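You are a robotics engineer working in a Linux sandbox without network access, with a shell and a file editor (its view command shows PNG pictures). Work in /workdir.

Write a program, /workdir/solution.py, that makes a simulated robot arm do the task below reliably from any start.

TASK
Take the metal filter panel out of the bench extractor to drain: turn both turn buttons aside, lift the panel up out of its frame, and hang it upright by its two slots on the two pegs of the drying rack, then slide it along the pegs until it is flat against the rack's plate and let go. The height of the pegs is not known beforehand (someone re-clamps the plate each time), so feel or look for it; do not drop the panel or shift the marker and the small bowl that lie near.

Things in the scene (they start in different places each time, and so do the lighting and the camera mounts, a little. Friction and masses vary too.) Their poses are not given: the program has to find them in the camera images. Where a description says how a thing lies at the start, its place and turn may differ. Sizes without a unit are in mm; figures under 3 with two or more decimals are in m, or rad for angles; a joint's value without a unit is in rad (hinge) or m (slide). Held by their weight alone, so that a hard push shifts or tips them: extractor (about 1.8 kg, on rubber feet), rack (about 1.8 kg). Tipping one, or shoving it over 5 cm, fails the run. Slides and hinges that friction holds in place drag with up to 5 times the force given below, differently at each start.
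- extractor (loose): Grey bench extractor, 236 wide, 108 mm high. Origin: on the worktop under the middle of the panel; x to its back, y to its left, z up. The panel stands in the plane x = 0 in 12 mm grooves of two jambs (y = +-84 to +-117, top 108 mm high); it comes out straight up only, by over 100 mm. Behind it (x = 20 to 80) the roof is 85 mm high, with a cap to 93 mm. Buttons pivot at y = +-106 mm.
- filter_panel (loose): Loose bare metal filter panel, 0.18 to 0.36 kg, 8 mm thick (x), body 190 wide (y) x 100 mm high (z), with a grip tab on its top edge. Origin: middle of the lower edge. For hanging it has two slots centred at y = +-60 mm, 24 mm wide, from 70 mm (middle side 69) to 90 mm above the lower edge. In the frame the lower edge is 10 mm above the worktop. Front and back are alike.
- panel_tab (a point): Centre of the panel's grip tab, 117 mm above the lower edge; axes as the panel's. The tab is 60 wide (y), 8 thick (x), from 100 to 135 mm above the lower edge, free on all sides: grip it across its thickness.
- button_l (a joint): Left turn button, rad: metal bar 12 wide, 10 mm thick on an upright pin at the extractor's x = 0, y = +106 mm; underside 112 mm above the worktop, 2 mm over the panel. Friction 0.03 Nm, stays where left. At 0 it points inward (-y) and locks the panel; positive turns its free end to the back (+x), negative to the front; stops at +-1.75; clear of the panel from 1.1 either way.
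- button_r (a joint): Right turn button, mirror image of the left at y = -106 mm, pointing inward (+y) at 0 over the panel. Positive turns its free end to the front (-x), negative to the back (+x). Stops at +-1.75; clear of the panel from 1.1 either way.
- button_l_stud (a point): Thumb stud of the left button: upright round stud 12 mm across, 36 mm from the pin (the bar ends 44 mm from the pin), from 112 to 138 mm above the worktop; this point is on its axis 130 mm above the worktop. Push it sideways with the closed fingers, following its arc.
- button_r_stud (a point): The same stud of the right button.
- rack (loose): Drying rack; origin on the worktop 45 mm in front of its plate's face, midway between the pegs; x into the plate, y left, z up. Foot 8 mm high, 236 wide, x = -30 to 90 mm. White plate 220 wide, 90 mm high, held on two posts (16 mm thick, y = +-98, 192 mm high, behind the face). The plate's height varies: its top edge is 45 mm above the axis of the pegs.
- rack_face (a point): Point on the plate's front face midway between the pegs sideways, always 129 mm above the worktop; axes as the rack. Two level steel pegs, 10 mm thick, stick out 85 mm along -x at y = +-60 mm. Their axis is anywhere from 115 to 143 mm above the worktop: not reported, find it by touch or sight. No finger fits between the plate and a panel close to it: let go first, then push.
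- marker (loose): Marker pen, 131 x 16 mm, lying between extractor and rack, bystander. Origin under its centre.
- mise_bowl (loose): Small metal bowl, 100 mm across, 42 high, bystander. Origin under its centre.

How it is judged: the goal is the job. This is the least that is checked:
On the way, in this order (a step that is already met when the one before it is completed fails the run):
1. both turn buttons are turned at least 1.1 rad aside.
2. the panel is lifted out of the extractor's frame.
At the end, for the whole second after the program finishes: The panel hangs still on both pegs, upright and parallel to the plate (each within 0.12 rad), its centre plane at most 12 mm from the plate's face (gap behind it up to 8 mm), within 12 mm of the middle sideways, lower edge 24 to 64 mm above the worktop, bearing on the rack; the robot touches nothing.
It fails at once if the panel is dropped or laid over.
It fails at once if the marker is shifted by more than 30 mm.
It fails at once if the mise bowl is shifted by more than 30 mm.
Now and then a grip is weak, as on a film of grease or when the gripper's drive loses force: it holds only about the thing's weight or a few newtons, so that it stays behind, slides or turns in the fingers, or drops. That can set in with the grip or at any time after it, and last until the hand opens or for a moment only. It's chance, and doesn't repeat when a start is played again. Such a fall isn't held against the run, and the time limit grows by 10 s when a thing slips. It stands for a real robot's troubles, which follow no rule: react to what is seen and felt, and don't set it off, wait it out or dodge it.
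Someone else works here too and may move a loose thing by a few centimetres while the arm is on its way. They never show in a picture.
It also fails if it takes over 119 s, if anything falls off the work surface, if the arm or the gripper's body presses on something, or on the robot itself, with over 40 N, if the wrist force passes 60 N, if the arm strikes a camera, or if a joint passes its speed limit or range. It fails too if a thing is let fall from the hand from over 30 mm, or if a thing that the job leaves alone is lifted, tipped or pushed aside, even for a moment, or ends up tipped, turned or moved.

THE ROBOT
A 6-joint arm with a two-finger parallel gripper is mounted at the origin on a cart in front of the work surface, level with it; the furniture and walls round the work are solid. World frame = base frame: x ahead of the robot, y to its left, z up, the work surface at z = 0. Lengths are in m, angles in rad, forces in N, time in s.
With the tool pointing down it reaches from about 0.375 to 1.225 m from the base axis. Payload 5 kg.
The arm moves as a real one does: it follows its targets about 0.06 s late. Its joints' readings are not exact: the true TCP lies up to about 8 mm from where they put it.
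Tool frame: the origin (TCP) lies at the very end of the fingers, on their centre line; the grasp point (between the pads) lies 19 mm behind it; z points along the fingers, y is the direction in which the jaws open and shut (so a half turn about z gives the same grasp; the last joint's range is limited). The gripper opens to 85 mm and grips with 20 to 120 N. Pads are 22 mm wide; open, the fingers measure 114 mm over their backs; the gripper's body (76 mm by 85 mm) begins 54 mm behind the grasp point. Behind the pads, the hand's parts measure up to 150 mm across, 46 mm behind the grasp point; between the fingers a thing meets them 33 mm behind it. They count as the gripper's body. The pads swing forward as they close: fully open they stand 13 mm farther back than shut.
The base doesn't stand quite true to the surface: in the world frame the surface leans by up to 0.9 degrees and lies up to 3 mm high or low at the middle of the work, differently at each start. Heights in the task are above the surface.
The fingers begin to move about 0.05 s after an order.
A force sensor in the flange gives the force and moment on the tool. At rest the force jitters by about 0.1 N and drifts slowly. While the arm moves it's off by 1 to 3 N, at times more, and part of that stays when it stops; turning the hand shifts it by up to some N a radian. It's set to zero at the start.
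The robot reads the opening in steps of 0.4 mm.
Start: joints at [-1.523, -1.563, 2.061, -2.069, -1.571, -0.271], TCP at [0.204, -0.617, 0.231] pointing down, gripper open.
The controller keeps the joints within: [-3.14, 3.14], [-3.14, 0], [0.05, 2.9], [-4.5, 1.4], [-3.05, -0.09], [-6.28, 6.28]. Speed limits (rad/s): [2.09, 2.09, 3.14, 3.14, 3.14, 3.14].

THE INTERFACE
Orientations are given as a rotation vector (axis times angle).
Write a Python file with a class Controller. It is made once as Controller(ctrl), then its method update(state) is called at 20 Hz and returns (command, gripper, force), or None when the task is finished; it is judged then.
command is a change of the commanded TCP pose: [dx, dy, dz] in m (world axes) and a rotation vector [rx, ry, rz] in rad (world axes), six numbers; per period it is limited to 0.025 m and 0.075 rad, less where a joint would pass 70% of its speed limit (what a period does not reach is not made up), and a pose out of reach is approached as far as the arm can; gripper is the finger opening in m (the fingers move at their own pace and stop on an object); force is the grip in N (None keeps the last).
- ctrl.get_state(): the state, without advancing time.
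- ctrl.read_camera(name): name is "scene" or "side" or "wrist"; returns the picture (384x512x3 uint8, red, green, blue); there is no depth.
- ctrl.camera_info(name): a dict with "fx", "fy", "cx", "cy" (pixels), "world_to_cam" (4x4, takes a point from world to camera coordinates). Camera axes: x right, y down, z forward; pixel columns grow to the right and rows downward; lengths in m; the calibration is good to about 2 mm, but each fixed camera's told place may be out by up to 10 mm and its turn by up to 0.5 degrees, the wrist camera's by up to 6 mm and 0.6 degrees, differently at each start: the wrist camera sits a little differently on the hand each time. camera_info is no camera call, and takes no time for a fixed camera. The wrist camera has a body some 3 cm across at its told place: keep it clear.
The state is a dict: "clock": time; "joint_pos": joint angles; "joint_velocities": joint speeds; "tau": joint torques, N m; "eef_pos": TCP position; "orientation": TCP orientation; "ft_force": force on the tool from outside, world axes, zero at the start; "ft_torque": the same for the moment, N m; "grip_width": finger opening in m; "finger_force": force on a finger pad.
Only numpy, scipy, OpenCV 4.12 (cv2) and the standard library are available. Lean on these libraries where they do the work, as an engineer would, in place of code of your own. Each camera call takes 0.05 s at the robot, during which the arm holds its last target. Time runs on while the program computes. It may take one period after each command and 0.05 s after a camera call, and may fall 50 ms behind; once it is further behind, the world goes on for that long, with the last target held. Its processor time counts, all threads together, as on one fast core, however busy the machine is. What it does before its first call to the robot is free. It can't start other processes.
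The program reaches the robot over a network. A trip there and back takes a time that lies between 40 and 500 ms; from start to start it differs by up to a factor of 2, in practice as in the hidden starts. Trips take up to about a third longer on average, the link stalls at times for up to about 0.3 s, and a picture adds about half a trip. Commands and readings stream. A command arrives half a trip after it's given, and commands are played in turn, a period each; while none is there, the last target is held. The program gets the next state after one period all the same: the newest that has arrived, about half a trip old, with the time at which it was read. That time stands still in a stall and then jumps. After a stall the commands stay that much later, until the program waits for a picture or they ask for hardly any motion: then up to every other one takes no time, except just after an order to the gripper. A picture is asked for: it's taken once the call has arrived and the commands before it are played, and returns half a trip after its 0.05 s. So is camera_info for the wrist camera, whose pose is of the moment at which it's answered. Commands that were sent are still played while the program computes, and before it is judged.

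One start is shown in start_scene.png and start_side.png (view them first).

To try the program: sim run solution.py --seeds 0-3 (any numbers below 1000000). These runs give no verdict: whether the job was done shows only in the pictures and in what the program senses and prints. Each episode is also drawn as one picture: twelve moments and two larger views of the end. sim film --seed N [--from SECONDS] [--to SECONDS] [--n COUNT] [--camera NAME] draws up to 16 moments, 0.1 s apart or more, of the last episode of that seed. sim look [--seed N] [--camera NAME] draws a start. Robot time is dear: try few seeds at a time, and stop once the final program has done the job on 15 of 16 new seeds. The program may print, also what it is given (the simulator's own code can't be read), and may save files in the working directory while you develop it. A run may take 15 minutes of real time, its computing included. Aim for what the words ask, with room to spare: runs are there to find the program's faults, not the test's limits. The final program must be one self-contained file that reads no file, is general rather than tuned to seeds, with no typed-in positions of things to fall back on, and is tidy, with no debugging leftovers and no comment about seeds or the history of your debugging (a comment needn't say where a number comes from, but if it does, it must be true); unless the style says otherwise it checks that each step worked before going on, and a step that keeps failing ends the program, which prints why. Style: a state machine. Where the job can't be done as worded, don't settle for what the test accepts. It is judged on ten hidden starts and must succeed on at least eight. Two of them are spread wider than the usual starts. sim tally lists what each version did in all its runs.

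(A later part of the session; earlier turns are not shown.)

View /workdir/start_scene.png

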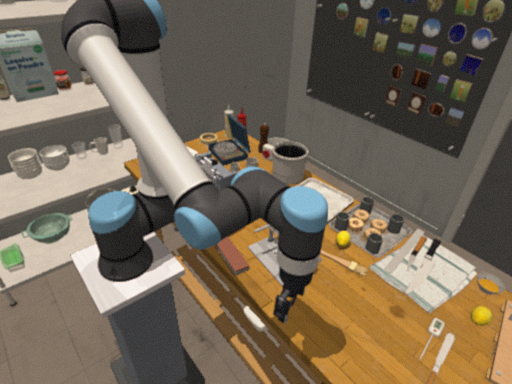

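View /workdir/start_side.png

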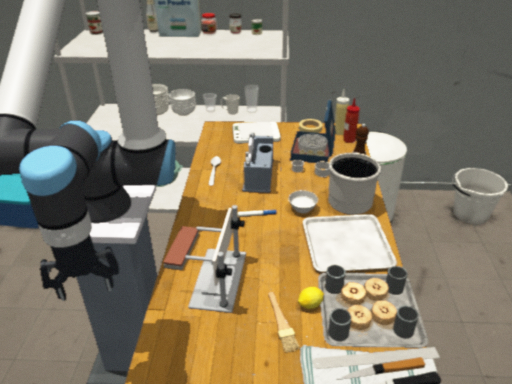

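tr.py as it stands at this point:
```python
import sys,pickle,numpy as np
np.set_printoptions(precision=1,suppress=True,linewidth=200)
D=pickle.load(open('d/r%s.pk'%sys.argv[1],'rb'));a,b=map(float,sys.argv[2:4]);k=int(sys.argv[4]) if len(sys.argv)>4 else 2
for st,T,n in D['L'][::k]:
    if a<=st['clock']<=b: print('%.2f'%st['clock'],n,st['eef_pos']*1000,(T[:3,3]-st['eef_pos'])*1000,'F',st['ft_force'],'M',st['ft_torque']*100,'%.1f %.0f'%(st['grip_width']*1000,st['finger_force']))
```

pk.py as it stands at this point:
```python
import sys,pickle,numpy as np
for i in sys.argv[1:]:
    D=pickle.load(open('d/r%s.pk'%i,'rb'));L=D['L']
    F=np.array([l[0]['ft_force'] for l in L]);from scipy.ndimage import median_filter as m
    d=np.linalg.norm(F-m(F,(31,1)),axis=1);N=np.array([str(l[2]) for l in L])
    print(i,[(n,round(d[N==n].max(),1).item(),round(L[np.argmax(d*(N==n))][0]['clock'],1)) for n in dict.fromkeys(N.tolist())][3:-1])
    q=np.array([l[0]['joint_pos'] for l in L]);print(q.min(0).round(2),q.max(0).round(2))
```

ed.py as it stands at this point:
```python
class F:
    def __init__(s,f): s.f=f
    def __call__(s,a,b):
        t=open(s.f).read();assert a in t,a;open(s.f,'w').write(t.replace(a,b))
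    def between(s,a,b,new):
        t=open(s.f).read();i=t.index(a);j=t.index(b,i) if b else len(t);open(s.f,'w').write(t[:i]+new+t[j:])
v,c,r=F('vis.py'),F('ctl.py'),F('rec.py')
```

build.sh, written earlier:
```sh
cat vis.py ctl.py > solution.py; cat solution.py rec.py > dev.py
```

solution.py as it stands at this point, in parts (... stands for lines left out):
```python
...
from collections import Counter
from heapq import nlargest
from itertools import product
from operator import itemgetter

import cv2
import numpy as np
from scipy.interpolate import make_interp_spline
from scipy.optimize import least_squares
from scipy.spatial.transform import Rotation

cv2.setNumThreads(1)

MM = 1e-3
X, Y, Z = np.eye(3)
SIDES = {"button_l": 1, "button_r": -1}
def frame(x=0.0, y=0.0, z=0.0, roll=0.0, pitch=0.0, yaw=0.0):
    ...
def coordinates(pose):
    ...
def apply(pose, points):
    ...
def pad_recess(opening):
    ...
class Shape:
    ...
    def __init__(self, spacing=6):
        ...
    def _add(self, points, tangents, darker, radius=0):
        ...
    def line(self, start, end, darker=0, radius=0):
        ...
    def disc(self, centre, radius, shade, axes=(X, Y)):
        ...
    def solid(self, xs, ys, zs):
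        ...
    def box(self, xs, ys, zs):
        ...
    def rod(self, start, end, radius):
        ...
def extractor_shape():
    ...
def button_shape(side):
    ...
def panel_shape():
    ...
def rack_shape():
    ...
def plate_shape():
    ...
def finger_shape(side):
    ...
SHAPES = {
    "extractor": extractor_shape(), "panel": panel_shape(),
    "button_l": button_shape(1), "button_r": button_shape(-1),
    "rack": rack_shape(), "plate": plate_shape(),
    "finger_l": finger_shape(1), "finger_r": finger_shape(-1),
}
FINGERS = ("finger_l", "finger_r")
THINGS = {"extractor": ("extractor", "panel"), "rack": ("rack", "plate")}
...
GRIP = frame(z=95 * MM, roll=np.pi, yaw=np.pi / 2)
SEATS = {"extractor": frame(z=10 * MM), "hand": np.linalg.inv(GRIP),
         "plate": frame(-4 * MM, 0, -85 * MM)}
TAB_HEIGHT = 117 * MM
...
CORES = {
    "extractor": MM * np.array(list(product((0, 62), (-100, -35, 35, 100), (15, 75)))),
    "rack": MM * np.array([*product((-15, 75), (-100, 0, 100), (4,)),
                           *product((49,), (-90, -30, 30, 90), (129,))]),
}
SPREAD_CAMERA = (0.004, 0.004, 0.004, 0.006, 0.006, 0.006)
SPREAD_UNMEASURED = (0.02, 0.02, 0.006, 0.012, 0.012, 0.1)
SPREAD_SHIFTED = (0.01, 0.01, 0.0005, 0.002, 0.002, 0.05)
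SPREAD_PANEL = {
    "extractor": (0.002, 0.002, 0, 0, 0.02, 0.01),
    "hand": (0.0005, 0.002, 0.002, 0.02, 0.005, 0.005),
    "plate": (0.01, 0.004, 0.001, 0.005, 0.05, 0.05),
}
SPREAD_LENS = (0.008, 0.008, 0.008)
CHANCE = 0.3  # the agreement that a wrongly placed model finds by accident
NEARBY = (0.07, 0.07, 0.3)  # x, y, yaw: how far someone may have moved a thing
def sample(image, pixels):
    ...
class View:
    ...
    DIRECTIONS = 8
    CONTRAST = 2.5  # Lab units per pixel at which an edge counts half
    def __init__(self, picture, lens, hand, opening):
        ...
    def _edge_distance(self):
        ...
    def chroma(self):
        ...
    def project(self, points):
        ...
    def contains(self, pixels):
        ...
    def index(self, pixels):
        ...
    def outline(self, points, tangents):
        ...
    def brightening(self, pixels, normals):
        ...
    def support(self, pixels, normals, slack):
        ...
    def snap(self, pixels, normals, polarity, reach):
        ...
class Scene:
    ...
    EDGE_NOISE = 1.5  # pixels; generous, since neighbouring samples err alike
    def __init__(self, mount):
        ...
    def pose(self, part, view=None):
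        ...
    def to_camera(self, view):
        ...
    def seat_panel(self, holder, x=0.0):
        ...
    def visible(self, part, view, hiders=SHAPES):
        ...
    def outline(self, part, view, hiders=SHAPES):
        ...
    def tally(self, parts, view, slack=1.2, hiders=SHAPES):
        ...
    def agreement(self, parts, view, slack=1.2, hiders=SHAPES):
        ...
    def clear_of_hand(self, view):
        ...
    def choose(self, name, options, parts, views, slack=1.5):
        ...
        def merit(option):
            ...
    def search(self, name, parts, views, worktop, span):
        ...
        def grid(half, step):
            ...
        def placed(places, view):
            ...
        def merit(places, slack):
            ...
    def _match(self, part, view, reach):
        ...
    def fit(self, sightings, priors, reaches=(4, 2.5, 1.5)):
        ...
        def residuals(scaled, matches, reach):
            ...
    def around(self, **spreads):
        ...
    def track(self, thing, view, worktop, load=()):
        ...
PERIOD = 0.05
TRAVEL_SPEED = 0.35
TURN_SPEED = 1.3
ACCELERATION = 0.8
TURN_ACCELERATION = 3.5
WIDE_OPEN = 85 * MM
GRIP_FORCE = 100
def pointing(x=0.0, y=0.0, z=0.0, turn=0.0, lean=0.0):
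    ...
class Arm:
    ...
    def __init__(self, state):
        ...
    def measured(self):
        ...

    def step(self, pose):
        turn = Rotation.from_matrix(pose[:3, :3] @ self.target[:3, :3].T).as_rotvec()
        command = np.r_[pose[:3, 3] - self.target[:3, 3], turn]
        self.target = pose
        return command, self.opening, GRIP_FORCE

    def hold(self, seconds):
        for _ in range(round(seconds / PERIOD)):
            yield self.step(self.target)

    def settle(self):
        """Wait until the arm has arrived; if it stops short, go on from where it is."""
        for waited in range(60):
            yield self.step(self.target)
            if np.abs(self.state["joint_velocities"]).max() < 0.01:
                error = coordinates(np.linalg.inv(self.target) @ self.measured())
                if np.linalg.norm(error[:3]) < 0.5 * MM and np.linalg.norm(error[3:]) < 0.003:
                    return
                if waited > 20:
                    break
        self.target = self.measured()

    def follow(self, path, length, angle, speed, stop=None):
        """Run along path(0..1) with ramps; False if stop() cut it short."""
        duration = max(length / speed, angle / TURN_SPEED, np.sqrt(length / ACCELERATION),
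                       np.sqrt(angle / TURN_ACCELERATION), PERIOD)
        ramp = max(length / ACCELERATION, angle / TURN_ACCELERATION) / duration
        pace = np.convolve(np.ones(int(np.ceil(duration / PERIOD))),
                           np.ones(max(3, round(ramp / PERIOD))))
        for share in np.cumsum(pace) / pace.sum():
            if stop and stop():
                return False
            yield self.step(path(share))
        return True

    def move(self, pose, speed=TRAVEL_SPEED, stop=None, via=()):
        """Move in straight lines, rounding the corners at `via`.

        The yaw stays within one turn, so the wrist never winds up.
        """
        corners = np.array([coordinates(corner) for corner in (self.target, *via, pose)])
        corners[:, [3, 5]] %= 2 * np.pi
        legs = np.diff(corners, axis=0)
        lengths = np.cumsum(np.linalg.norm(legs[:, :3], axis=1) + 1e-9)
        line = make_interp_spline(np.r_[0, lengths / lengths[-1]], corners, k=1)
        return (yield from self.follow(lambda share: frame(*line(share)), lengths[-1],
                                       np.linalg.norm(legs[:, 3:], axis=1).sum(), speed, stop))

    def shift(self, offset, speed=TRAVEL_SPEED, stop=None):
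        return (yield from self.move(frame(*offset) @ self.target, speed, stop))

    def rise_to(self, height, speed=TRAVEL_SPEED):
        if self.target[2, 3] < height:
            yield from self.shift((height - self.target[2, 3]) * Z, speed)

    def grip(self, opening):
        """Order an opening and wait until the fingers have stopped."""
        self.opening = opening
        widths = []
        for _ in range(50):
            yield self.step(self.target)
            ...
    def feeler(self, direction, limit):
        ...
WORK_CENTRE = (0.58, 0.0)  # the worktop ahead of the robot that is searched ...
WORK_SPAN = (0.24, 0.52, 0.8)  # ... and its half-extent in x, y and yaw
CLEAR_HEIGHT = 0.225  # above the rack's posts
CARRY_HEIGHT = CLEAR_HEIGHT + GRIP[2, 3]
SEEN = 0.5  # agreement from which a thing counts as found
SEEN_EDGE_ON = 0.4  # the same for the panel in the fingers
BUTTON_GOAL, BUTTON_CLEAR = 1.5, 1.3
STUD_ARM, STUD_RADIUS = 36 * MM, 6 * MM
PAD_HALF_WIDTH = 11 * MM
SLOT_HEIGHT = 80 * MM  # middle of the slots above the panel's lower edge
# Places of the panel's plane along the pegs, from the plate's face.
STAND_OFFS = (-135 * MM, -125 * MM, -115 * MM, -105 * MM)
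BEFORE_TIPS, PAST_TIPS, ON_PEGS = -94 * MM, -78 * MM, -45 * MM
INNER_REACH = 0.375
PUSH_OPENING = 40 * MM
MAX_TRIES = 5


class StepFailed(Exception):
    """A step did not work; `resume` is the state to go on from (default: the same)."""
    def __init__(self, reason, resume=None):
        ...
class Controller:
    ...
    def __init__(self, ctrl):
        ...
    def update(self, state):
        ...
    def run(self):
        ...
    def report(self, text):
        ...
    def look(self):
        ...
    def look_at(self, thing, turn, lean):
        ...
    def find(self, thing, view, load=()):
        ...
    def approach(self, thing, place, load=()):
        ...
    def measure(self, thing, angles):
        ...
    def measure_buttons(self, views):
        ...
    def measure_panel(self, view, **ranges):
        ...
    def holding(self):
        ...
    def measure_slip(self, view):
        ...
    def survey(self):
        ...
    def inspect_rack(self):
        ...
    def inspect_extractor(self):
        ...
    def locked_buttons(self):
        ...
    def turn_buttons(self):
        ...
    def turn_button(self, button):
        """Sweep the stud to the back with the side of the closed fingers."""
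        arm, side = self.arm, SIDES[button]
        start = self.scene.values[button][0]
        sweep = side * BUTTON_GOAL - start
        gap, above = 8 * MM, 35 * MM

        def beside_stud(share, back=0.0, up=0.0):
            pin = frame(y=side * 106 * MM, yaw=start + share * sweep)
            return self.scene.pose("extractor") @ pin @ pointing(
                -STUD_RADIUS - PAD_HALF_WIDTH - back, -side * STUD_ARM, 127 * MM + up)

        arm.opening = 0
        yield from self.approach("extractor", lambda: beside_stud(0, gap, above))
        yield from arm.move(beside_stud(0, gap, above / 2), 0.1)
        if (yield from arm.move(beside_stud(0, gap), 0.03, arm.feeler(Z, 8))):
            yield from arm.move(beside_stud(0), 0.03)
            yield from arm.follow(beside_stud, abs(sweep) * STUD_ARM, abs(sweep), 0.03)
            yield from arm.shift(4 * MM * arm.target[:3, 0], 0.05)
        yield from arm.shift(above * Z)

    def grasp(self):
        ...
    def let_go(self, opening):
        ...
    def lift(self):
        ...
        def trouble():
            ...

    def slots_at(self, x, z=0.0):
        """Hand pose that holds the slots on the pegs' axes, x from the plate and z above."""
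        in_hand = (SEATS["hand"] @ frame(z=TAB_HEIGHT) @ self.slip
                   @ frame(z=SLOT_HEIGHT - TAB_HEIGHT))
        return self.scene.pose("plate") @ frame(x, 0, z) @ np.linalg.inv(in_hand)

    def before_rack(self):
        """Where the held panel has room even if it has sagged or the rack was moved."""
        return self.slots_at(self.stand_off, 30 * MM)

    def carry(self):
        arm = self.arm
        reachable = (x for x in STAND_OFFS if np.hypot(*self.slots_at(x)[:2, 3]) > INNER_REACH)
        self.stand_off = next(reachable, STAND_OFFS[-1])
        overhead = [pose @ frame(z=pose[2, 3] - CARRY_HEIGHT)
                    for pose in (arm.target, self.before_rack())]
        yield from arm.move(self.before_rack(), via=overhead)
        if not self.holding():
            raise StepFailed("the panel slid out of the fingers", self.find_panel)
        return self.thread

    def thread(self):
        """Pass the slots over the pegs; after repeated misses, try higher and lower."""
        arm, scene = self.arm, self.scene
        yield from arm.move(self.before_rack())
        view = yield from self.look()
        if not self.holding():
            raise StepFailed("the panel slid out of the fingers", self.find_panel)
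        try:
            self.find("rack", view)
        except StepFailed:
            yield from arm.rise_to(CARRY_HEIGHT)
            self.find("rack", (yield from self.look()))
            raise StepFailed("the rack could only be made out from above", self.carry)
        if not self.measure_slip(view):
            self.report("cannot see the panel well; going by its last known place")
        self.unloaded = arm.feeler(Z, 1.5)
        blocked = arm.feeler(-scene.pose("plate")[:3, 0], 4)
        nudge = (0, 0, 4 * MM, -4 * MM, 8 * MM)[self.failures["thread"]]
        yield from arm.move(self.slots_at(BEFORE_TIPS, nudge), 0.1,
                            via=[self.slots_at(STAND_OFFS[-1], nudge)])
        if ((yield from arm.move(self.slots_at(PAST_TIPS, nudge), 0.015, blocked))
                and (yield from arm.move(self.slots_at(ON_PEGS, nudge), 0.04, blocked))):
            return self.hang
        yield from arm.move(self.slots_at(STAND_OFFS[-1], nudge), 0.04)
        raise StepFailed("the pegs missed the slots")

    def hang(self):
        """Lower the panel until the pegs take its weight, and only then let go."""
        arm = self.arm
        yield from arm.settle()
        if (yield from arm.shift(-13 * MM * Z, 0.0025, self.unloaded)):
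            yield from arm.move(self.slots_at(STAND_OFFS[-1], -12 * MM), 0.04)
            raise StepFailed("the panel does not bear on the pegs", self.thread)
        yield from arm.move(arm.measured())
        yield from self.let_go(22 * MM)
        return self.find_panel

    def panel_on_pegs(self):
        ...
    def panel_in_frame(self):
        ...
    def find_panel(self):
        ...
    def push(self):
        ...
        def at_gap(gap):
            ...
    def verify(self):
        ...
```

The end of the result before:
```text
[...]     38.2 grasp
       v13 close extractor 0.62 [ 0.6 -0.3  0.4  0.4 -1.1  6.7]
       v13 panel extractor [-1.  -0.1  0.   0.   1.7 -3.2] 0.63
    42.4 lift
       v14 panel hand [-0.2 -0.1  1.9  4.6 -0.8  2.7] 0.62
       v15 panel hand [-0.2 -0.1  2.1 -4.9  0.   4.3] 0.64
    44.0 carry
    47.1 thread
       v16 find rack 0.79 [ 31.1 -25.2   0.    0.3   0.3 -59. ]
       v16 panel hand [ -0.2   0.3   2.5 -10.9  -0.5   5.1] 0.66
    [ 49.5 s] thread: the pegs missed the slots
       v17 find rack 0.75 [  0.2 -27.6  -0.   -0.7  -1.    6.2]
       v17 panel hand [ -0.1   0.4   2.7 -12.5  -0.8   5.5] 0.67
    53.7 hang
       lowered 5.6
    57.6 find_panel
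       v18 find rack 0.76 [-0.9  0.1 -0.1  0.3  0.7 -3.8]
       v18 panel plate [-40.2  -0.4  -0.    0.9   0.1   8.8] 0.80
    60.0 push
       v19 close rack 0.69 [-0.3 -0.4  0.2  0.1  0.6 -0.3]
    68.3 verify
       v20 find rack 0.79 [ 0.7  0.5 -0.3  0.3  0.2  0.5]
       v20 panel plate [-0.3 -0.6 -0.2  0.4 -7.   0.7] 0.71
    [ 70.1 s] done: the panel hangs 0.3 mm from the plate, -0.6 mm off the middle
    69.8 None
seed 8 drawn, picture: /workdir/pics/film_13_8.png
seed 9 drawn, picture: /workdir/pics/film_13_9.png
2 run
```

```bash
cd /workdir; python3 tr.py 217427269 52.1 56.4 3|cut -c1-125; python3 tr.py 217427264 47 50.4 2 | cut -c1-125; python3 pk.py 217427269 217427264; sim film --seed 9 --from 47.8 --to 50.2 --n 12 --camera side
```

```text
52.17 thread [ 317.5 -209.4  193.8] [ -0.1  -0.3 -27.4] F [ 8.4  9.3 -3.3] M [ 0.8 -0.   3.5] 6.8 97
52.32 thread [ 317.2 -209.3  171.3] [ 0.2 -0.4 -5. ] F [ 8.7  9.3 -3.1] M [ 0.9 -0.1  4.4] 6.8 97
52.47 thread [ 317.2 -209.3  165.8] [ 0.2 -0.4  0.6] F [ 8.6  9.5 -2.2] M [-2.  -1.3  2.8] 6.8 97
53.36 thread [ 317.3 -209.6  166.2] [ 4.4 -0.2 -2.4] F [ 8.6  9.7 -1.8] M [-1.7 -0.9  3.2] 6.8 97
53.50 thread [ 317.3 -209.6  166.2] [ 17.2  -0.5 -10.1] F [ 9.   9.4 -1.9] M [-1.5 -1.6  3.2] 6.8 97
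53.66 thread [ 322.2 -209.8  163.5] [ 25.1  -0.6 -15. ] F [ 7.2  9.1 -1.4] M [-2.3 12.4  2.8] 6.8 97
53.79 thread [ 333.4 -210.   156.7] [ 26.8  -0.6 -15.9] F [ 8.3  8.6 -2.7] M [-0.6 -1.5  2.3] 6.8 97
53.96 thread [ 347.7 -210.2  148.1] [ 26.2  -0.9 -11.9] F [ 8.6  8.6 -2.1] M [-2.1 -0.4  2.6] 6.8 97
54.11 thread [ 360.5 -210.5  140.4] [18.6 -1.  -4.3] F [ 9.4  8.9 -2.4] M [-1.8 -0.6  2.6] 6.8 97
54.25 thread [ 373.  -210.8  135.8] [ 8.  -0.7  0.3] F [10.1  9.  -2.4] M [ -2.7 -14.2   3. ] 6.8 97
54.40 thread [ 379.1 -211.4  136. ] [ 4.1 -0.3  0.1] F [ 8.6  9.1 -2.3] M [-1.6 -3.   2. ] 6.8 97
54.55 thread [ 380.9 -211.4  135.9] [ 4.5 -0.4  0.1] F [ 8.5  8.7 -2.6] M [-1.2 -1.2  1.8] 6.8 97
54.71 thread [ 383.2 -211.6  135.9] [ 4.4 -0.4  0.1] F [ 8.6  8.8 -2.7] M [-1.1 -1.4  2.5] 6.8 97
54.85 thread [ 385.2 -211.7  135.9] [ 4.5 -0.4  0.1] F [ 8.2  8.9 -2.3] M [-2.  -1.4  1.5] 6.8 97
55.01 thread [ 387.5 -211.8  135.9] [ 4.4 -0.4  0.1] F [ 8.6  9.2 -2.1] M [-1.7 -1.1  2.2] 6.8 97
55.16 thread [ 389.7 -212.   135.8] [ 4.4 -0.4  0.1] F [ 8.8  8.7 -1.9] M [-2.3 -1.1  2. ] 6.8 97
55.30 thread [ 391.7 -212.1  135.8] [ 3.7 -0.3  0.1] F [ 8.3  9.1 -2. ] M [-1.9 -0.9  2.2] 6.8 97
55.46 thread [ 394.  -212.2  135.8] [ 6.6 -0.5  0.1] F [ 8.4  8.8 -1.9] M [-2.2 -3.1  2.3] 6.8 97
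55.60 thread [ 395.4 -212.3  135.8] [11.  -0.8  0.1] F [ 8.   8.5 -1.9] M [-0.8  5.7  2.4] 6.8 97
55.76 thread [ 400.7 -212.6  135.7] [11.6 -0.8  0. ] F [ 8.5  8.7 -2.1] M [-2.8 -1.7  2.1] 6.8 97
55.91 thread [ 406.5 -213.   135.7] [11.6 -0.8  0. ] F [ 8.1  9.3 -2.4] M [-1.9 -1.1  1.5] 6.8 97
56.04 thread [ 411.7 -213.3  135.6] [12.2 -0.8  0. ] F [ 9.1  8.8 -1.5] M [-2.8 -1.   2. ] 6.8 97
56.20 thread [ 417.8 -213.7  135.6] [ 9.9 -0.7  0. ] F [ 8.6  8.9 -1.8] M [-2.1 -1.   1.9] 6.8 97
56.36 hang [ 423.9 -214.   135.5] [ 3.8 -0.3  0.1] F [ 8.3  8.9 -1.4] M [-2.2 -1.   2.2] 6.8 97
47.02 carry [427.1 209.  202.4] [  0.   -0.1 -29.2] F [-6.9  1.9 -4.9] M [ -4.6  -3.4 -12.8] 6.8 97
47.12 thread [426.8 208.9 184.8] [  0.3  -0.  -11.6] F [-6.3  1.7 -3.8] M [ -4.5  -4.2 -12.5] 6.8 97
47.22 thread [426.7 208.8 175. ] [ 0.5  0.  -1.8] F [-6.5  2.  -4.3] M [ -4.2  -5.5 -12.6] 6.8 97
47.32 thread [426.6 208.8 172.5] [0.5 0.1 0.6] F [-6.1  2.1 -3.1] M [ -3.3  -5.9 -12.9] 6.8 97
47.42 thread [426.9 208.9 172.8] [ 1.7  0.1 -0.4] F [-6.3  1.7 -2.9] M [ -3.4  -7.5 -11.8] 6.8 97
48.20 thread [426.9 208.9 172.9] [ 8.8  0.7 -4.2] F [-6.4  1.9 -2.9] M [ -3.   -6.5 -11.9] 6.8 97
48.29 thread [427.1 208.9 172.8] [17.2  1.4 -8.6] F [-7.3  2.3 -2.3] M [ -1.6   8.7 -12.2] 6.8 97
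48.40 thread [431.8 209.3 170.5] [ 21.2   1.7 -10.7] F [-7.6  1.9 -2.3] M [ -4.1   8.8 -13.1] 6.8 97
48.51 thread [440.9 210.  165.8] [ 20.6   1.7 -10.4] F [-6.3  2.  -2.6] M [ -4.   -6.6 -13.4] 6.8 97
48.61 thread [449.6 210.7 161.3] [ 20.6   1.7 -10.3] F [-6.4  2.4 -2.1] M [ -3.7  -6.1 -12.8] 6.8 97
48.69 thread [456.5 211.3 157.7] [ 22.3   1.8 -11.2] F [-6.7  1.8 -3.5] M [ -7.8  -0.4 -12.9] 6.8 97
48.80 thread [465.4 212.  153.1] [ 22.2   1.9 -10.5] F [-6.8  1.6 -3. ] M [ -2.7  -6.7 -13.3] 6.8 97
48.90 thread [474.  212.7 148.7] [21.5  2.6 -6.2] F [-6.7  1.5 -2.9] M [ -3.7  -6.9 -13.7] 6.8 97
49.00 thread [482.1 213.4 144. ] [15.2  2.3 -1.6] F [-9.5  2.2 -2.6] M [-10.8  86.7  -7.1] 6.8 98
49.10 thread [491.  214.6 141.9] [4.5 0.7 0.6] F [-8.2  1.9 -2.7] M [-17.2  65.7 -20.7] 6.8 98
49.20 thread [496.5 215.5 142. ] [-4.6 -0.8  0.5] F [-8.   2.  -3.5] M [-10.5  43.9 -18.5] 6.8 98
49.30 thread [496.5 215.5 142.1] [-8.4 -1.5  0.5] F [-6.   2.4 -3. ] M [ -2.3 -17.5 -12.6] 6.8 98
49.40 thread [493.7 215.  142.3] [-7.4 -1.3  0.4] F [-6.6  2.  -3. ] M [ -2.1  -8.6 -13.4] 6.8 98
49.51 thread [489.6 214.3 142.4] [-6.8 -1.2  4. ] F [-6.3  2.3 -3.2] M [ -3.4  -6.9 -12.6] 6.8 98
49.60 thread [486.8 213.8 142.4] [-12.1  -2.2  12.5] F [-6.5  2.1 -2.4] M [ -4.2   1.8 -12.1] 6.8 98
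49.70 thread [484.7 213.4 143.6] [-20.5  -3.6  22.3] F [-5.4  2.3 -3.8] M [ -3.1 -20.  -12.2] 6.8 98
49.80 thread [479.2 212.4 149.4] [-20.7  -3.6  22.6] F [-4.7  2.1 -4.3] M [ -2.3 -22.3 -12.1] 6.8 98
49.90 thread [469.3 210.7 159.9] [-12.   -2.1  13.3] F [-6.7  1.7 -3. ] M [ -1.1   1.8 -11.8] 6.8 98
49.99 thread [461.5 209.4 168.4] [-4.3 -0.8  4.8] F [-7.4  2.1 -1.7] M [ -5.   11.9 -12.4] 6.8 98
50.10 thread [457.4 208.7 173. ] [-0.1 -0.1  0.2] F [-7.   1.9 -2.3] M [ -2.8   7.3 -12.4] 6.8 98
217427269 [('turn_buttons', 2.9, 38.1), ('grasp', 2.1, 46.8), ('lift', 2.4, 48.5), ('carry', 13.9, 50.1), ('thread', 2.3, 52.2), ('hang', 8.0, 59.5), ('find_panel', 1.9, 62.2), ('push', 3.7, 71.5), ('verify', 1.8, 72.3)]
[-1.52 -2.18  1.98 -2.57 -1.77 -0.27] [ 0.38 -1.38  2.64 -1.69 -1.27  4.84]
217427264 [('turn_buttons', 2.4, 37.3), ('grasp', 2.9, 42.3), ('lift', 2.7, 42.5), ('carry', 12.4, 45.5), ('thread', 13.8, 49.0), ('hang', 5.1, 56.5), ('find_panel', 1.2, 58.3), ('push', 5.8, 68.0), ('verify', 2.5, 68.8)]
[-1.52 -2.04  1.98 -2.7  -1.71 -0.27] [ 0.11 -1.56  2.51 -1.71 -1.27  4.62]
picture: /workdir/pics/part_0_9.png
```

```bash
cd /workdir; python3 tr.py 217427269 48.6 52.2 1|cut -c1-125
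```

View /workdir/pics/part_0_9.png

```text
48.60 carry [536.6 314.9 166.3] [-0.1 -0.   1.6] F [ 8.   9.7 -2.4] M [-0.9 -2.   5. ] 6.8 97
49.27 carry [536.3 314.9 165.8] [0.2 0.1 5.9] F [ 7.8  9.6 -2.2] M [-1.2 -1.5  4.8] 6.8 97
49.31 carry [536.3 314.9 165.8] [ 0.3  0.1 11.6] F [ 7.9  9.4 -2.3] M [-2.1 -1.4  4.7] 6.8 97
49.36 carry [536.3 314.9 165.8] [ 0.3  0.1 19.3] F [ 8.   9.4 -2.2] M [-1.9 -1.6  4.5] 6.8 97
49.41 carry [536.3 314.9 165.8] [ 0.4  0.1 28.8] F [ 8.1  9.5 -2.2] M [-0.7 -2.   5. ] 6.8 97
49.47 carry [536.1 314.8 166.5] [ 0.7  0.2 39.6] F [ 8.3  9.5 -3.2] M [-4.1  5.1  4.4] 6.8 97
49.51 carry [536.1 314.8 168.1] [ 0.9  0.3 51.3] F [ 8.1  9.5 -3.8] M [-3.7 -0.3  4.7] 6.8 97
49.56 carry [536.  314.8 171.9] [ 1.1  0.3 62.9] F [ 7.6  9.9 -4.3] M [-3.1  1.1  5.3] 6.8 97
49.61 carry [536.1 314.8 177.7] [ 1.2  0.4 74.3] F [ 8.1  9.6 -4.8] M [-2.4 -0.3  4.2] 6.8 97
49.66 carry [536.3 314.9 184.8] [ 1.1  0.3 84.4] F [ 9.1  9.6 -5.3] M [-2.1 -8.4  4.5] 6.8 97
49.72 carry [536.2 314.8 195.2] [ 1.4  0.4 91.2] F [ 8.   9.9 -5. ] M [-2.6 -0.2  6.2] 6.8 97
49.77 carry [536.4 314.9 206.8] [ 1.4  0.4 96.8] F [ 8.7  9.8 -4. ] M [-1.1 -0.9  4.7] 6.8 97
49.82 carry [536.5 314.9 220.3] [ 1.1 -0.3 99.7] F [ 8.4  9.8 -3.7] M [-1.2 -1.5  4.8] 6.8 97
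49.87 carry [536.7 315.  235.8] [ -5.7 -16.2  84.2] F [ 8.7  9.6 -3.8] M [-1.5 -2.1  5.1] 6.8 97
49.91 carry [537.  315.1 250. ] [-12.5 -32.2  70. ] F [ 8.6  9.5 -3.2] M [-0.4 -1.6  4.8] 6.8 97
49.97 carry [537.3 315.2 270.3] [-19.5 -48.2  49.7] F [ 7.5  9.9 -2.5] M [-0.2 -3.9  5.3] 6.8 97
50.02 carry [537.6 315.2 287.7] [-26.3 -64.1  32.3] F [ 8.8 10.1 -2.6] M [-0.4 -3.7  4.7] 6.8 97
50.07 carry [537.7 315.1 304.8] [-33.1 -79.8  15.2] F [ 9.7 10.3 -2.7] M [ 4.3 -6.7  4.6] 6.8 97
50.11 carry [537.3 312.6 317.1] [-39.3 -93.3   2.9] F [12.  18.7  7.5] M [144.9 -59.5   4.5] 6.8 97
50.16 carry [532.9 300.5 322. ] [-41.5 -97.   -2. ] F [ 9.6 12.4  2. ] M [ 34.  -25.1   3.8] 6.8 97
50.21 carry [525.7 284.6 321.3] [-40.9 -97.   -1.3] F [ 7.8  9.  -1.2] M [1.4 2.9 4.9] 6.8 97
50.27 carry [517.4 265.7 320.2] [-39.2 -94.   -0.3] F [ 8.5 11.  -2.3] M [-3.   1.5  5. ] 6.8 97
50.32 carry [510.6 249.7 320. ] [-39.  -93.8   0. ] F [ 8.4 10.3 -1.5] M [-2.5 -1.2  4.3] 6.8 97
50.37 carry [503.9 233.7 319.9] [-39.  -93.8   0.1] F [ 8.4 10.3 -1.7] M [-1.6 -1.6  4.5] 6.8 97
50.41 carry [498.4 220.5 319.9] [-40.  -96.4   0.1] F [ 8.1 10.3 -1.6] M [-0.4  0.   4. ] 6.8 97
50.47 carry [490.7 201.9 319.9] [-38.9 -93.7   0.1] F [ 9.   9.5 -1.3] M [-2.6 -1.3  4.7] 6.8 97
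50.52 carry [484.1 186.1 319.9] [-38.9 -93.7   0.1] F [ 9.  10.1 -2.1] M [-2.7 -1.2  4.6] 6.8 97
50.57 carry [477.5 170.2 319.9] [-38.9 -93.7   0.1] F [ 8.3 10.7 -3.3] M [-1.8 -1.3  4. ] 6.8 97
50.62 carry [470.9 154.3 319.9] [-38.9 -93.7   0.1] F [ 8.3  9.7 -2.7] M [-1.3 -1.9  4. ] 6.8 97
50.67 carry [464.3 138.4 319.9] [-38.9 -93.7   0.1] F [ 7.8  9.7 -2.3] M [-2.2 -1.4  4. ] 6.8 97
50.71 carry [458.8 125.2 319.9] [-40.  -96.4   0.1] F [ 8.2 10.8 -1.2] M [-0.2  0.4  4.7] 6.8 97
50.77 carry [451.1 106.7 319.9] [-39.  -93.7   0.1] F [ 8.8 10.4 -2.8] M [-2.  -1.2  4.3] 6.8 97
50.80 carry [446.7  96.1 319.9] [-41.2 -99.    0.1] F [ 8.4  9.8 -2.3] M [1.6 1.4 4. ] 6.8 97
50.87 carry [437.9  75.  319.9] [-39.  -93.8   0.1] F [ 9.2  9.7 -1.9] M [-2.3 -2.5  3. ] 6.8 97
50.92 carry [431.2  59.1 319.9] [-39.  -93.8   0.1] F [ 8.3  9.5 -2.8] M [-2.1 -1.2  3.4] 6.8 97
50.96 carry [425.7  45.9 319.9] [-40.1 -96.4   0.1] F [ 8.7  9.7 -2.8] M [-0.5 -0.6  4. ] 6.8 97
51.02 carry [418.   27.4 319.9] [-39.  -93.8   0.1] F [ 7.9  9.9 -2.5] M [-1.4 -2.4  4.5] 6.8 97
51.07 carry [411.4  11.5 319.9] [-39.  -93.8   0.1] F [ 8.1  9.9 -2.3] M [-1.3 -2.1  4.1] 6.8 97
51.12 carry [404.9  -4.4 319.9] [-39.  -93.8   0.1] F [ 8.2 10.4 -1.9] M [-1.3 -2.6  3.7] 6.8 97
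51.17 carry [398.3 -20.3 319.9] [-39.  -93.8   0.1] F [ 8.5  9.3 -3.2] M [-1.4 -2.4  4.2] 6.8 97
51.22 carry [391.7 -36.1 319.9] [-39.  -93.8   0.1] F [ 8.6 10.2 -2.8] M [-1.1 -1.8  3.3] 6.8 97
51.26 carry [386.1 -49.3 319.9] [-40.1 -96.5   0.1] F [ 9.1 11.  -2.3] M [ 0.6 -0.4  2.9] 6.8 97
51.31 carry [379.5 -65.2 319.9] [-40.1 -96.5   0.1] F [ 8.9  8.8 -2.7] M [ 0.7 -1.5  3.5] 6.8 97
51.37 carry [371.8 -83.7 319.9] [-39.  -93.8   0.1] F [ 8.5  9.3 -2.6] M [-1.  -3.   3.8] 6.8 97
51.42 carry [365.2 -99.6 319.9] [-39.  -93.8   0.1] F [ 8.7 10.4 -2.2] M [-0.3 -2.9  4.1] 6.8 97
51.47 carry [ 358.6 -115.5  319.9] [-39.  -93.8   0.1] F [ 8.3  9.1 -1.1] M [-0.3 -2.6  3.8] 6.8 97
51.52 carry [ 352.  -131.4  319.9] [-33.1 -78.9 -15.9] F [ 9.5  9.9 -2. ] M [-1.1 -3.   3.3] 6.8 97
51.56 carry [ 346.6 -144.6  319.8] [-27.8 -65.6 -33.1] F [ 8.2  9.7 -2. ] M [ 0.2 -1.3  2.9] 6.8 97
51.62 carry [ 338.8 -163.1  319.9] [-20.3 -47.  -50.3] F [ 8.4  9.8 -3.3] M [ 0.3 -2.4  3.4] 6.8 97
51.67 carry [ 332.2 -179.   319.9] [-13.8 -31.1 -67.5] F [ 7.7 10.3 -1.4] M [-0.8 -2.8  3.5] 6.8 97
51.71 carry [ 326.7 -192.2  319.9] [ -8.5 -17.8 -84.7] F [ 9.2 10.5 -1.8] M [ 0.6 -1.5  3.6] 6.8 97
51.76 carry [ 321.1 -206.4  318.1] [ -3.1  -3.5 -98.2] F [5.3 0.3 7.3] M [-150.9   55.2    3.2] 6.8 97
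51.82 carry [ 319.4 -211.7  303.8] [ -1.5   1.9 -97.3] F [8.2 6.6 0.1] M [-39.4   7.8   3.7] 6.8 97
51.87 carry [ 318.8 -211.4  286.1] [ -1.1   1.6 -91.1] F [ 8.6 10.2 -2.2] M [-2.1  1.4  3.1] 6.8 97
51.91 carry [ 318.6 -210.8  271.1] [ -0.9   1.  -85.7] F [ 9.2  9.7 -1.7] M [4.1 0.6 3.5] 6.8 97
51.97 carry [ 318.3 -210.3  250.7] [ -0.8   0.5 -72.9] F [ 8.   9.5 -1.9] M [ 0.3 -2.2  3.1] 6.8 97
52.02 carry [ 318.1 -210.   233.7] [ -0.6   0.3 -61.7] F [ 8.7  9.7 -3.2] M [ 0.4 -0.9  4.2] 6.8 97
52.07 carry [ 317.9 -209.7  218.4] [ -0.4  -0.  -50.1] F [ 8.7  9.  -3.5] M [2.3 0.1 3.8] 6.8 97
52.11 carry [ 317.7 -209.6  207.2] [ -0.3  -0.1 -40.8] F [ 8.3  9.7 -3.6] M [ 1.7 -0.5  3.7] 6.8 97
52.17 thread [ 317.5 -209.4  193.8] [ -0.1  -0.3 -27.4] F [ 8.4  9.3 -3.3] M [ 0.8 -0.   3.5] 6.8 97
```

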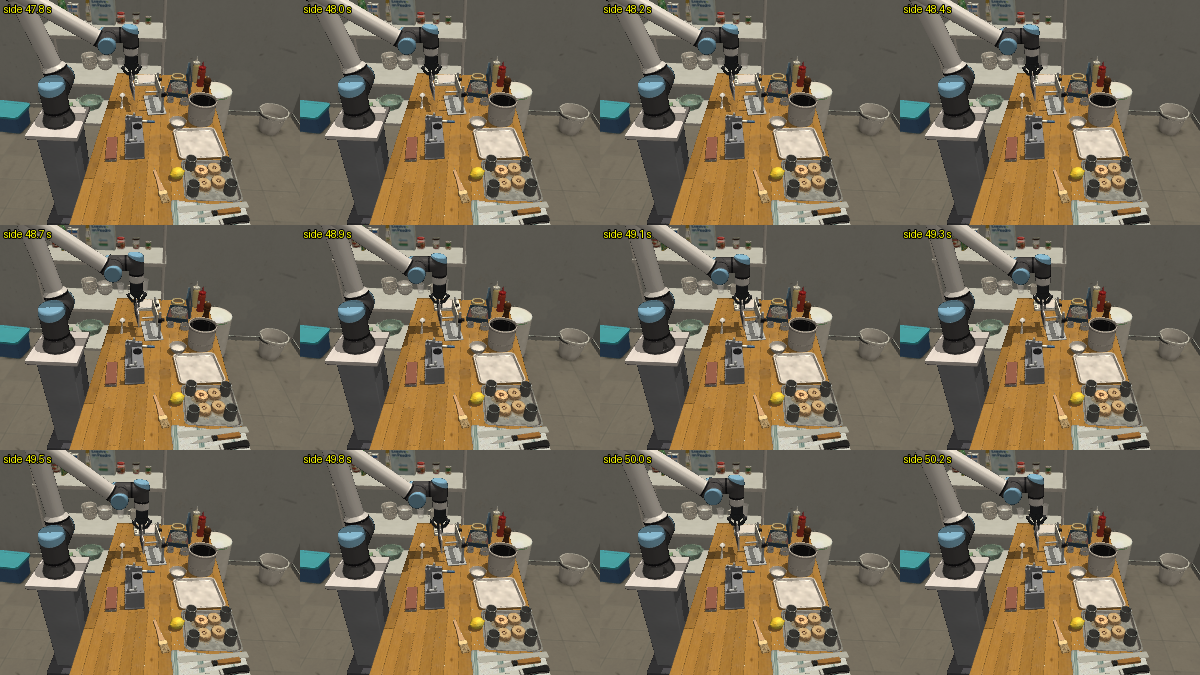

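```bash
cd /workdir; python3 - <<'E'
from ed import *
v("from scipy.optimize","from scipy.ndimage import uniform_filter1d\nfrom scipy.optimize")
c.between('    def follow(self','    def shift','''    def move(self, pose, speed=TRAVEL_SPEED, stop=None, via=()):
        """Move in straight lines with ramps and rounded corners; False if stop() cut in.

        The yaw stays within one turn, so the wrist never winds up.
        """
        corners = np.array([coordinates(corner) for corner in (self.target, *via, pose)])
        corners[:, [3, 5]] %= 2 * np.pi
        legs = np.linalg.norm(np.diff(corners, axis=0).reshape(-1, 2, 3), axis=2)
        times = np.cumsum(np.max(legs / (speed, TURN_SPEED), axis=1) + 1e-6)
        effort = np.max(legs.sum(axis=0) / (ACCELERATION, TURN_ACCELERATION))
        steps = int(np.ceil(max(times[-1], np.sqrt(effort)) / PERIOD))
        ramp = max(1, round(effort / (2 * steps * PERIOD**2)))
        line = make_interp_spline(np.r_[0, times / times[-1]], corners, k=1)
        path = line(np.clip(np.arange(1 - ramp, steps + ramp + 1) / steps, 0, 1))
        for point in uniform_filter1d(path, 2 * ramp + 1, axis=0, mode="nearest"):
            if stop and stop():
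                return False
            yield self.step(frame(*point))
        return True

''')
c.between('    def hold(self','    def settle','')
c('''            yield from arm.move(beside_stud(0), 0.03)
            yield from arm.follow(beside_stud, abs(sweep) * STUD_ARM, abs(sweep), 0.03)
''','''            arc = [beside_stud(share) for share in np.arange(0, 1, 0.05)]
            yield from arm.move(beside_stud(1), 0.033, via=arc)
''')
c('''STAND_OFFS = (-135 * MM, -125 * MM, -115 * MM, -105 * MM)
BEFORE_TIPS, PAST_TIPS, ON_PEGS = -94''','''STAND_OFFS = (-140 * MM, -130 * MM, -120 * MM)
NEAR_TIPS, BEFORE_TIPS, PAST_TIPS, ON_PEGS = -110 * MM, -94''')
c('STAND_OFFS[-1]','NEAR_TIPS')
c('''INNER_REACH =''','''SAG_ROOM = 20 * MM  # extra height on arrival, in case the panel has slid down
INNER_REACH =''')
c.between('    def before_rack','    def hang','''    def check_holding(self):
        if not self.holding():
            raise StepFailed("the panel slid out of the fingers", self.find_panel)

    def carry(self):
        """Go over everything and come down as far before the pegs as the reach allows."""
        arm = self.arm
        reachable = (x for x in STAND_OFFS if np.hypot(*self.slots_at(x)[:2, 3]) > INNER_REACH)
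        self.stand_off = next(reachable, NEAR_TIPS)
        goal = self.slots_at(self.stand_off, SAG_ROOM)
        overhead = [pose @ frame(z=pose[2, 3] - CARRY_HEIGHT) for pose in (arm.target, goal)]
        yield from arm.move(goal, via=overhead)
        self.check_holding()
        return self.line_up

    def bump_feeler(self):
        return self.arm.feeler(-self.scene.pose("plate")[:3, 0], 3.5)

    def line_up(self):
        """Just short of the pegs, look at the rack and at the panel in the fingers."""
        arm = self.arm
        if not (yield from arm.move(self.slots_at(NEAR_TIPS, SAG_ROOM), 0.05, self.bump_feeler())):
            yield from arm.shift(-20 * MM * self.scene.pose("plate")[:3, 0])
        view = yield from self.look()
        self.check_holding()
        try:
            self.find("rack", view)
        except StepFailed:
            yield from arm.rise_to(CARRY_HEIGHT)
            self.find("rack", (yield from self.look()))
            raise StepFailed("the rack could only be made out from above", self.carry)
        if not self.measure_slip(view):
            self.report("cannot see the panel well; going by its last known place")
        return self.thread

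    def thread(self):
        """Pass the slots over the pegs; after repeated misses, try higher and lower."""
        arm = self.arm
        self.unloaded = arm.feeler(Z, 1.5)
        blocked = self.bump_feeler()
        nudge = (0, 0, 4 * MM, -4 * MM, 8 * MM)[self.failures["thread"]]
        yield from arm.move(self.slots_at(BEFORE_TIPS, nudge), 0.07,
                            via=[self.slots_at(BEFORE_TIPS - 6 * MM, nudge)])
        if ((yield from arm.move(self.slots_at(PAST_TIPS, nudge), 0.015, blocked))
                and (yield from arm.move(self.slots_at(ON_PEGS, nudge), 0.04, blocked))):
            return self.hang
        yield from arm.move(self.slots_at(NEAR_TIPS, nudge), 0.04)
        raise StepFailed("the pegs missed the slots", self.line_up)

''')
c('on the pegs", self.thread)','on the pegs", self.line_up)')
E
sh build.sh; cat > reach.py <<'E'

class Controller(Controller):
    def survey(s):
        a=s.arm;yield from a.rise_to(.3)
        for p in (pointing(.5,0,.3),pointing(.4,.05,.24,0,.3),pointing(.36,.05,.115,0,.3),pointing(.36,.05,.13,-1.57),pointing(.315,.05,.125,-1.57)):
            yield from a.move(p);yield from a.settle();print((a.measured()-p)[:3,3].round(4),a.state['joint_pos'].round(2),a.state['tau'].round(0))
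E
cat solution.py reach.py > devreach.py; sim run devreach.py --seeds 1; sim run dev.py --seeds 9-11
```

```text
seed 1: ran (9.6 s)
  peaks (forces smoothed over 0.04 s; joint_speed as a share of its limit): {'wrist_N': 2.18, 'joint_speed': 0.55}
  printed:
    [ 0.      0.0002 -0.    ] [-0.36 -1.9   2.2  -1.88 -1.57  2.79] [ -1. -13. -45.  -4.   0.  -0.]
    [-0.0003  0.0001 -0.0003] [-0.42 -2.27  2.57 -2.14 -1.45  2.74] [ -0.  24. -48.  -5.   0.   0.]
    [-0.0003  0.0001 -0.0004] [-0.49 -2.25  2.8  -2.38 -1.43  2.67] [  0.  20. -43.  -4.   0.   0.]
    [ 0.0001 -0.0001  0.    ] [-0.36 -2.05  2.61 -2.13 -1.57  4.35] [  0.   6. -40.  -4.  -0.  -0.]
    [-0.0002  0.0001 -0.0001] [-0.42 -2.2   2.68 -2.05 -1.57  4.29] [  1.  21. -44.  -5.   0.   0.]
seed 1 drawn, picture: /workdir/pics/film_14_1.png
1 run
seed 9: ran (66.8 s, 8.72 s of it while the program computed)
  peaks (forces smoothed over 0.04 s; joint_speed as a share of its limit): {'wrist_N': 6.24, 'joint_speed': 0.59}; upsets: ['rack was moved 22 mm at 44.7 s']
  printed:
    ID 217743044
    0.1 survey
    5.1 inspect_rack
       rack [541.1 203.6 -10.3  -2.5  20.  169.3] cam [-2.9 -0.4  1.8 -2.   2.5 -0.5] [7.7 5.  3.6] ['0.83', '0.80', '0.81']
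    [ 13.2 s] the pegs are 137.4 mm high
    12.9 inspect_extractor
       extractor [ 441.6 -198.8   -7.     5.8   14.6  113.8] cam [-3.6 -1.   2.5 -3.9  3.7 -4.4] [6.5 2.6 4. ] ['0.68', '0.82', '0.81']
       buttons ['0.19 (0.66)', '0.31 (0.58)']
    19.9 turn_buttons
       v8 close extractor 0.83 [-0.9 -1.3  0.1 -0.3  1.  -0.9]
       v9 close extractor 0.89 [ 0.8  0.1 -0.1 -0.1  0.4  1.5]
       v10 find extractor 0.78 [-0.4  1.4 -0.1  0.3 -0.6 -2.8]
       buttons ['1.46 (0.63)', '-1.54 (0.80)']
    35.4 grasp
       v11 close extractor 0.62 [ 0.6 -0.4  0.4  0.4 -1.   7.2]
       v11 panel extractor [-1.1 -0.1  0.   0.   0.9 -4. ] 0.61
    39.7 lift
       v12 panel hand [-0.2 -0.   1.6  2.8 -0.8  2.9] 0.62
       v13 panel hand [-0.2 -0.1  2.  -4.9  0.   4.3] 0.62
    41.4 carry
    44.3 line_up
       v14 find rack 0.71 [-18.6 -10.6   0.1   0.6  -0.1   0.7]
       v14 panel hand [-0.  -0.   3.1 -5.6  0.3  5.1] 0.66
    45.3 thread
    48.6 hang
       lowered 5.3
    52.4 find_panel
       v15 find rack 0.77 [-0.7 -0.1 -0.1  0.3  0.7  0.1]
       v15 panel plate [-40.4  -0.1   0.1   0.4   1.4   4.7] 0.81
    54.8 push
       v16 close rack 0.71 [-0.3 -0.4  0.3  0.1  0.6 -0.3]
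    63.2 verify
       v17 find rack 0.81 [ 1.   0.5 -0.4  0.  -0.2  2.2]
       v17 panel plate [-0.4 -0.4 -0.2  0.3 -6.7 -0. ] 0.72
    [ 65.0 s] done: the panel hangs 0.4 mm from the plate, -0.4 mm off the middle
    64.7 None
seed 10: ran (68.31 s, 8.72 s of it while the program computed)
  peaks (forces smoothed over 0.04 s; joint_speed as a share of its limit): {'wrist_N': 5.18, 'joint_speed': 0.59}
  printed:
    ID 217743099
    0.1 survey
    5.2 inspect_rack
       rack [ 409.5 -212.3   -5.8   16.2   14.4  144.8] cam [ 1.5 -2.3 -2.9 -3.8  5.4 -4.2] [ 6.3 -3.2 10.3] ['0.81', '0.79', '0.79']
    [ 14.2 s] the pegs are 141.6 mm high
    13.8 inspect_extractor
       extractor [ 457.7  135.    -4.2    1.4   15.2 -158.5] cam [ 1.4 -2.6 -2.8 -3.8  7.2 -5.5] [ 4.2 -1.5  8.2] ['0.65', '0.77', '0.77']
       buttons ['0.11 (0.53)', '0.21 (0.54)']
    21.0 turn_buttons
       v8 close extractor 0.79 [-0.6 -0.5  0.3 -0.1  1.  -0.3]
       v9 close extractor 0.82 [-0.3  0.9  0.2  0.2  0.8  2. ]
       v10 find extractor 0.77 [ 0.7 -0.2 -0.3  0.2  0.4 -2.9]
       buttons ['1.46 (0.82)', '-1.51 (0.76)']
    36.6 grasp
       v11 close extractor 0.71 [ 0.2  0.2  0.4  0.4 -1.1  5. ]
       v11 panel extractor [-0.9  0.1  0.   0.   1.   1.1] 0.65
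    41.0 lift
       v12 panel hand [-0.1 -0.4  2.1 14.6  0.7  3.8] 0.69
       v13 panel hand [-0.1 -0.1  2.7  1.2  1.5  6.6] 0.72
    42.7 carry
    45.6 line_up
       v14 find rack 0.74 [ 0.2  0.3 -0.   0.1 -0.1  0.8]
       v14 panel hand [-0.1  0.2  2.8 -6.2  1.1  8.8] 0.77
    46.6 thread
    50.0 hang
       lowered 5.6
    53.9 find_panel
       v15 find rack 0.81 [-0.3 -0.3 -0.3  0.2  0.4 -0.4]
       v15 panel plate [-41.    0.4   0.1  -0.4  -3.    7.9] 0.73
    56.2 push
       v16 close rack 0.79 [-0.3  0.2  0.3 -0.   0.2  0.7]
    64.8 verify
       v17 find rack 0.80 [ 0.8 -0.3 -0.2  0.2  0.4  2.7]
       v17 panel plate [ 0.   0.7 -0.1 -0.5 -5.3 -1.8] 0.74
    [ 66.5 s] done: the panel hangs -0.0 mm from the plate, 0.7 mm off the middle
    66.2 None
seed 11: ran (74.78 s, 8.74 s of it while the program computed)
  peaks (forces smoothed over 0.04 s; joint_speed as a share of its limit): {'wrist_N': 8.55, 'joint_speed': 0.59}
  printed:
    ID 217743274
    0.1 survey
    5.5 inspect_rack
       rack [ 398.6 -280.   -10.6    4.7    2.1 -173.8] cam [-1.7 -3.5 -2.   0.  -1.6 -6. ] [6.4 5.2 9. ] ['0.82', '0.82', '0.82']
    [ 15.5 s] the pegs are 137.5 mm high
    15.1 inspect_extractor
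       extractor [ 508.8  123.5  -11.8   -6.5    0.9 -213.1] cam [ -2.3  -3.8  -2.2  -1.   -0.7 -10.1] [5.1 3.9 7.8] ['0.66', '0.84', '0.84']
       buttons ['-0.16 (0.72)', '-0.19 (0.65)']
    23.0 turn_buttons
       v8 close extractor 0.90 [-0.7 -0.3  0.1 -0.1  0.3 -1.5]
       v9 close extractor 0.82 [0.  0.6 0.5 0.2 0.6 1.2]
       v10 find extractor 0.76 [ 0.5 -0.1 -0.3  0.1 -0.5  0.8]
       buttons ['1.48 (0.67)', '-1.49 (0.74)']
    39.9 grasp
       v11 close extractor 0.71 [ 0.4  0.   0.2  0.2 -1.5  2.8]
       v11 panel extractor [-0.9  0.   0.   0.   1.4 -1.7] 0.67
    45.0 lift
       v12 panel hand [-0.  -0.6  1.9 15.1  1.   2.2] 0.71
       v13 panel hand [ 0.  -0.1  3.5 -4.   3.2  3.7] 0.73
    47.1 carry
    50.4 line_up
       v14 find rack 0.73 [ 0.8  0.1  0.   0.4 -0.4  0.7]
       v14 panel hand [ 0.1 -0.   3.5 -6.3  2.5  5.7] 0.76
    51.5 thread
    55.0 hang
       lowered 5.6
    59.3 find_panel
       v15 find rack 0.77 [-0.8 -0.1 -0.1  0.1  0.2 -0.2]
       v15 panel plate [-40.5  -0.1   0.1   0.9  -4.    7.9] 0.78
    61.8 push
       v16 close rack 0.77 [-0.1  0.1  0.1  0.   0.5 -1.1]
    70.9 verify
       v17 find rack 0.77 [ 0.7 -0.3 -0.1  0.1  0.4  3.3]
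       v17 panel plate [-0.3 -0.2  0.3  0.8 -6.7  1.6] 0.80
    [ 73.0 s] done: the panel hangs 0.3 mm from the plate, -0.2 mm off the middle
    72.5 None
seed 9 drawn, picture: /workdir/pics/film_17_9.png
seed 10 drawn, picture: /workdir/pics/film_17_10.png
seed 11 drawn, picture: /workdir/pics/film_17_11.png
3 run
```

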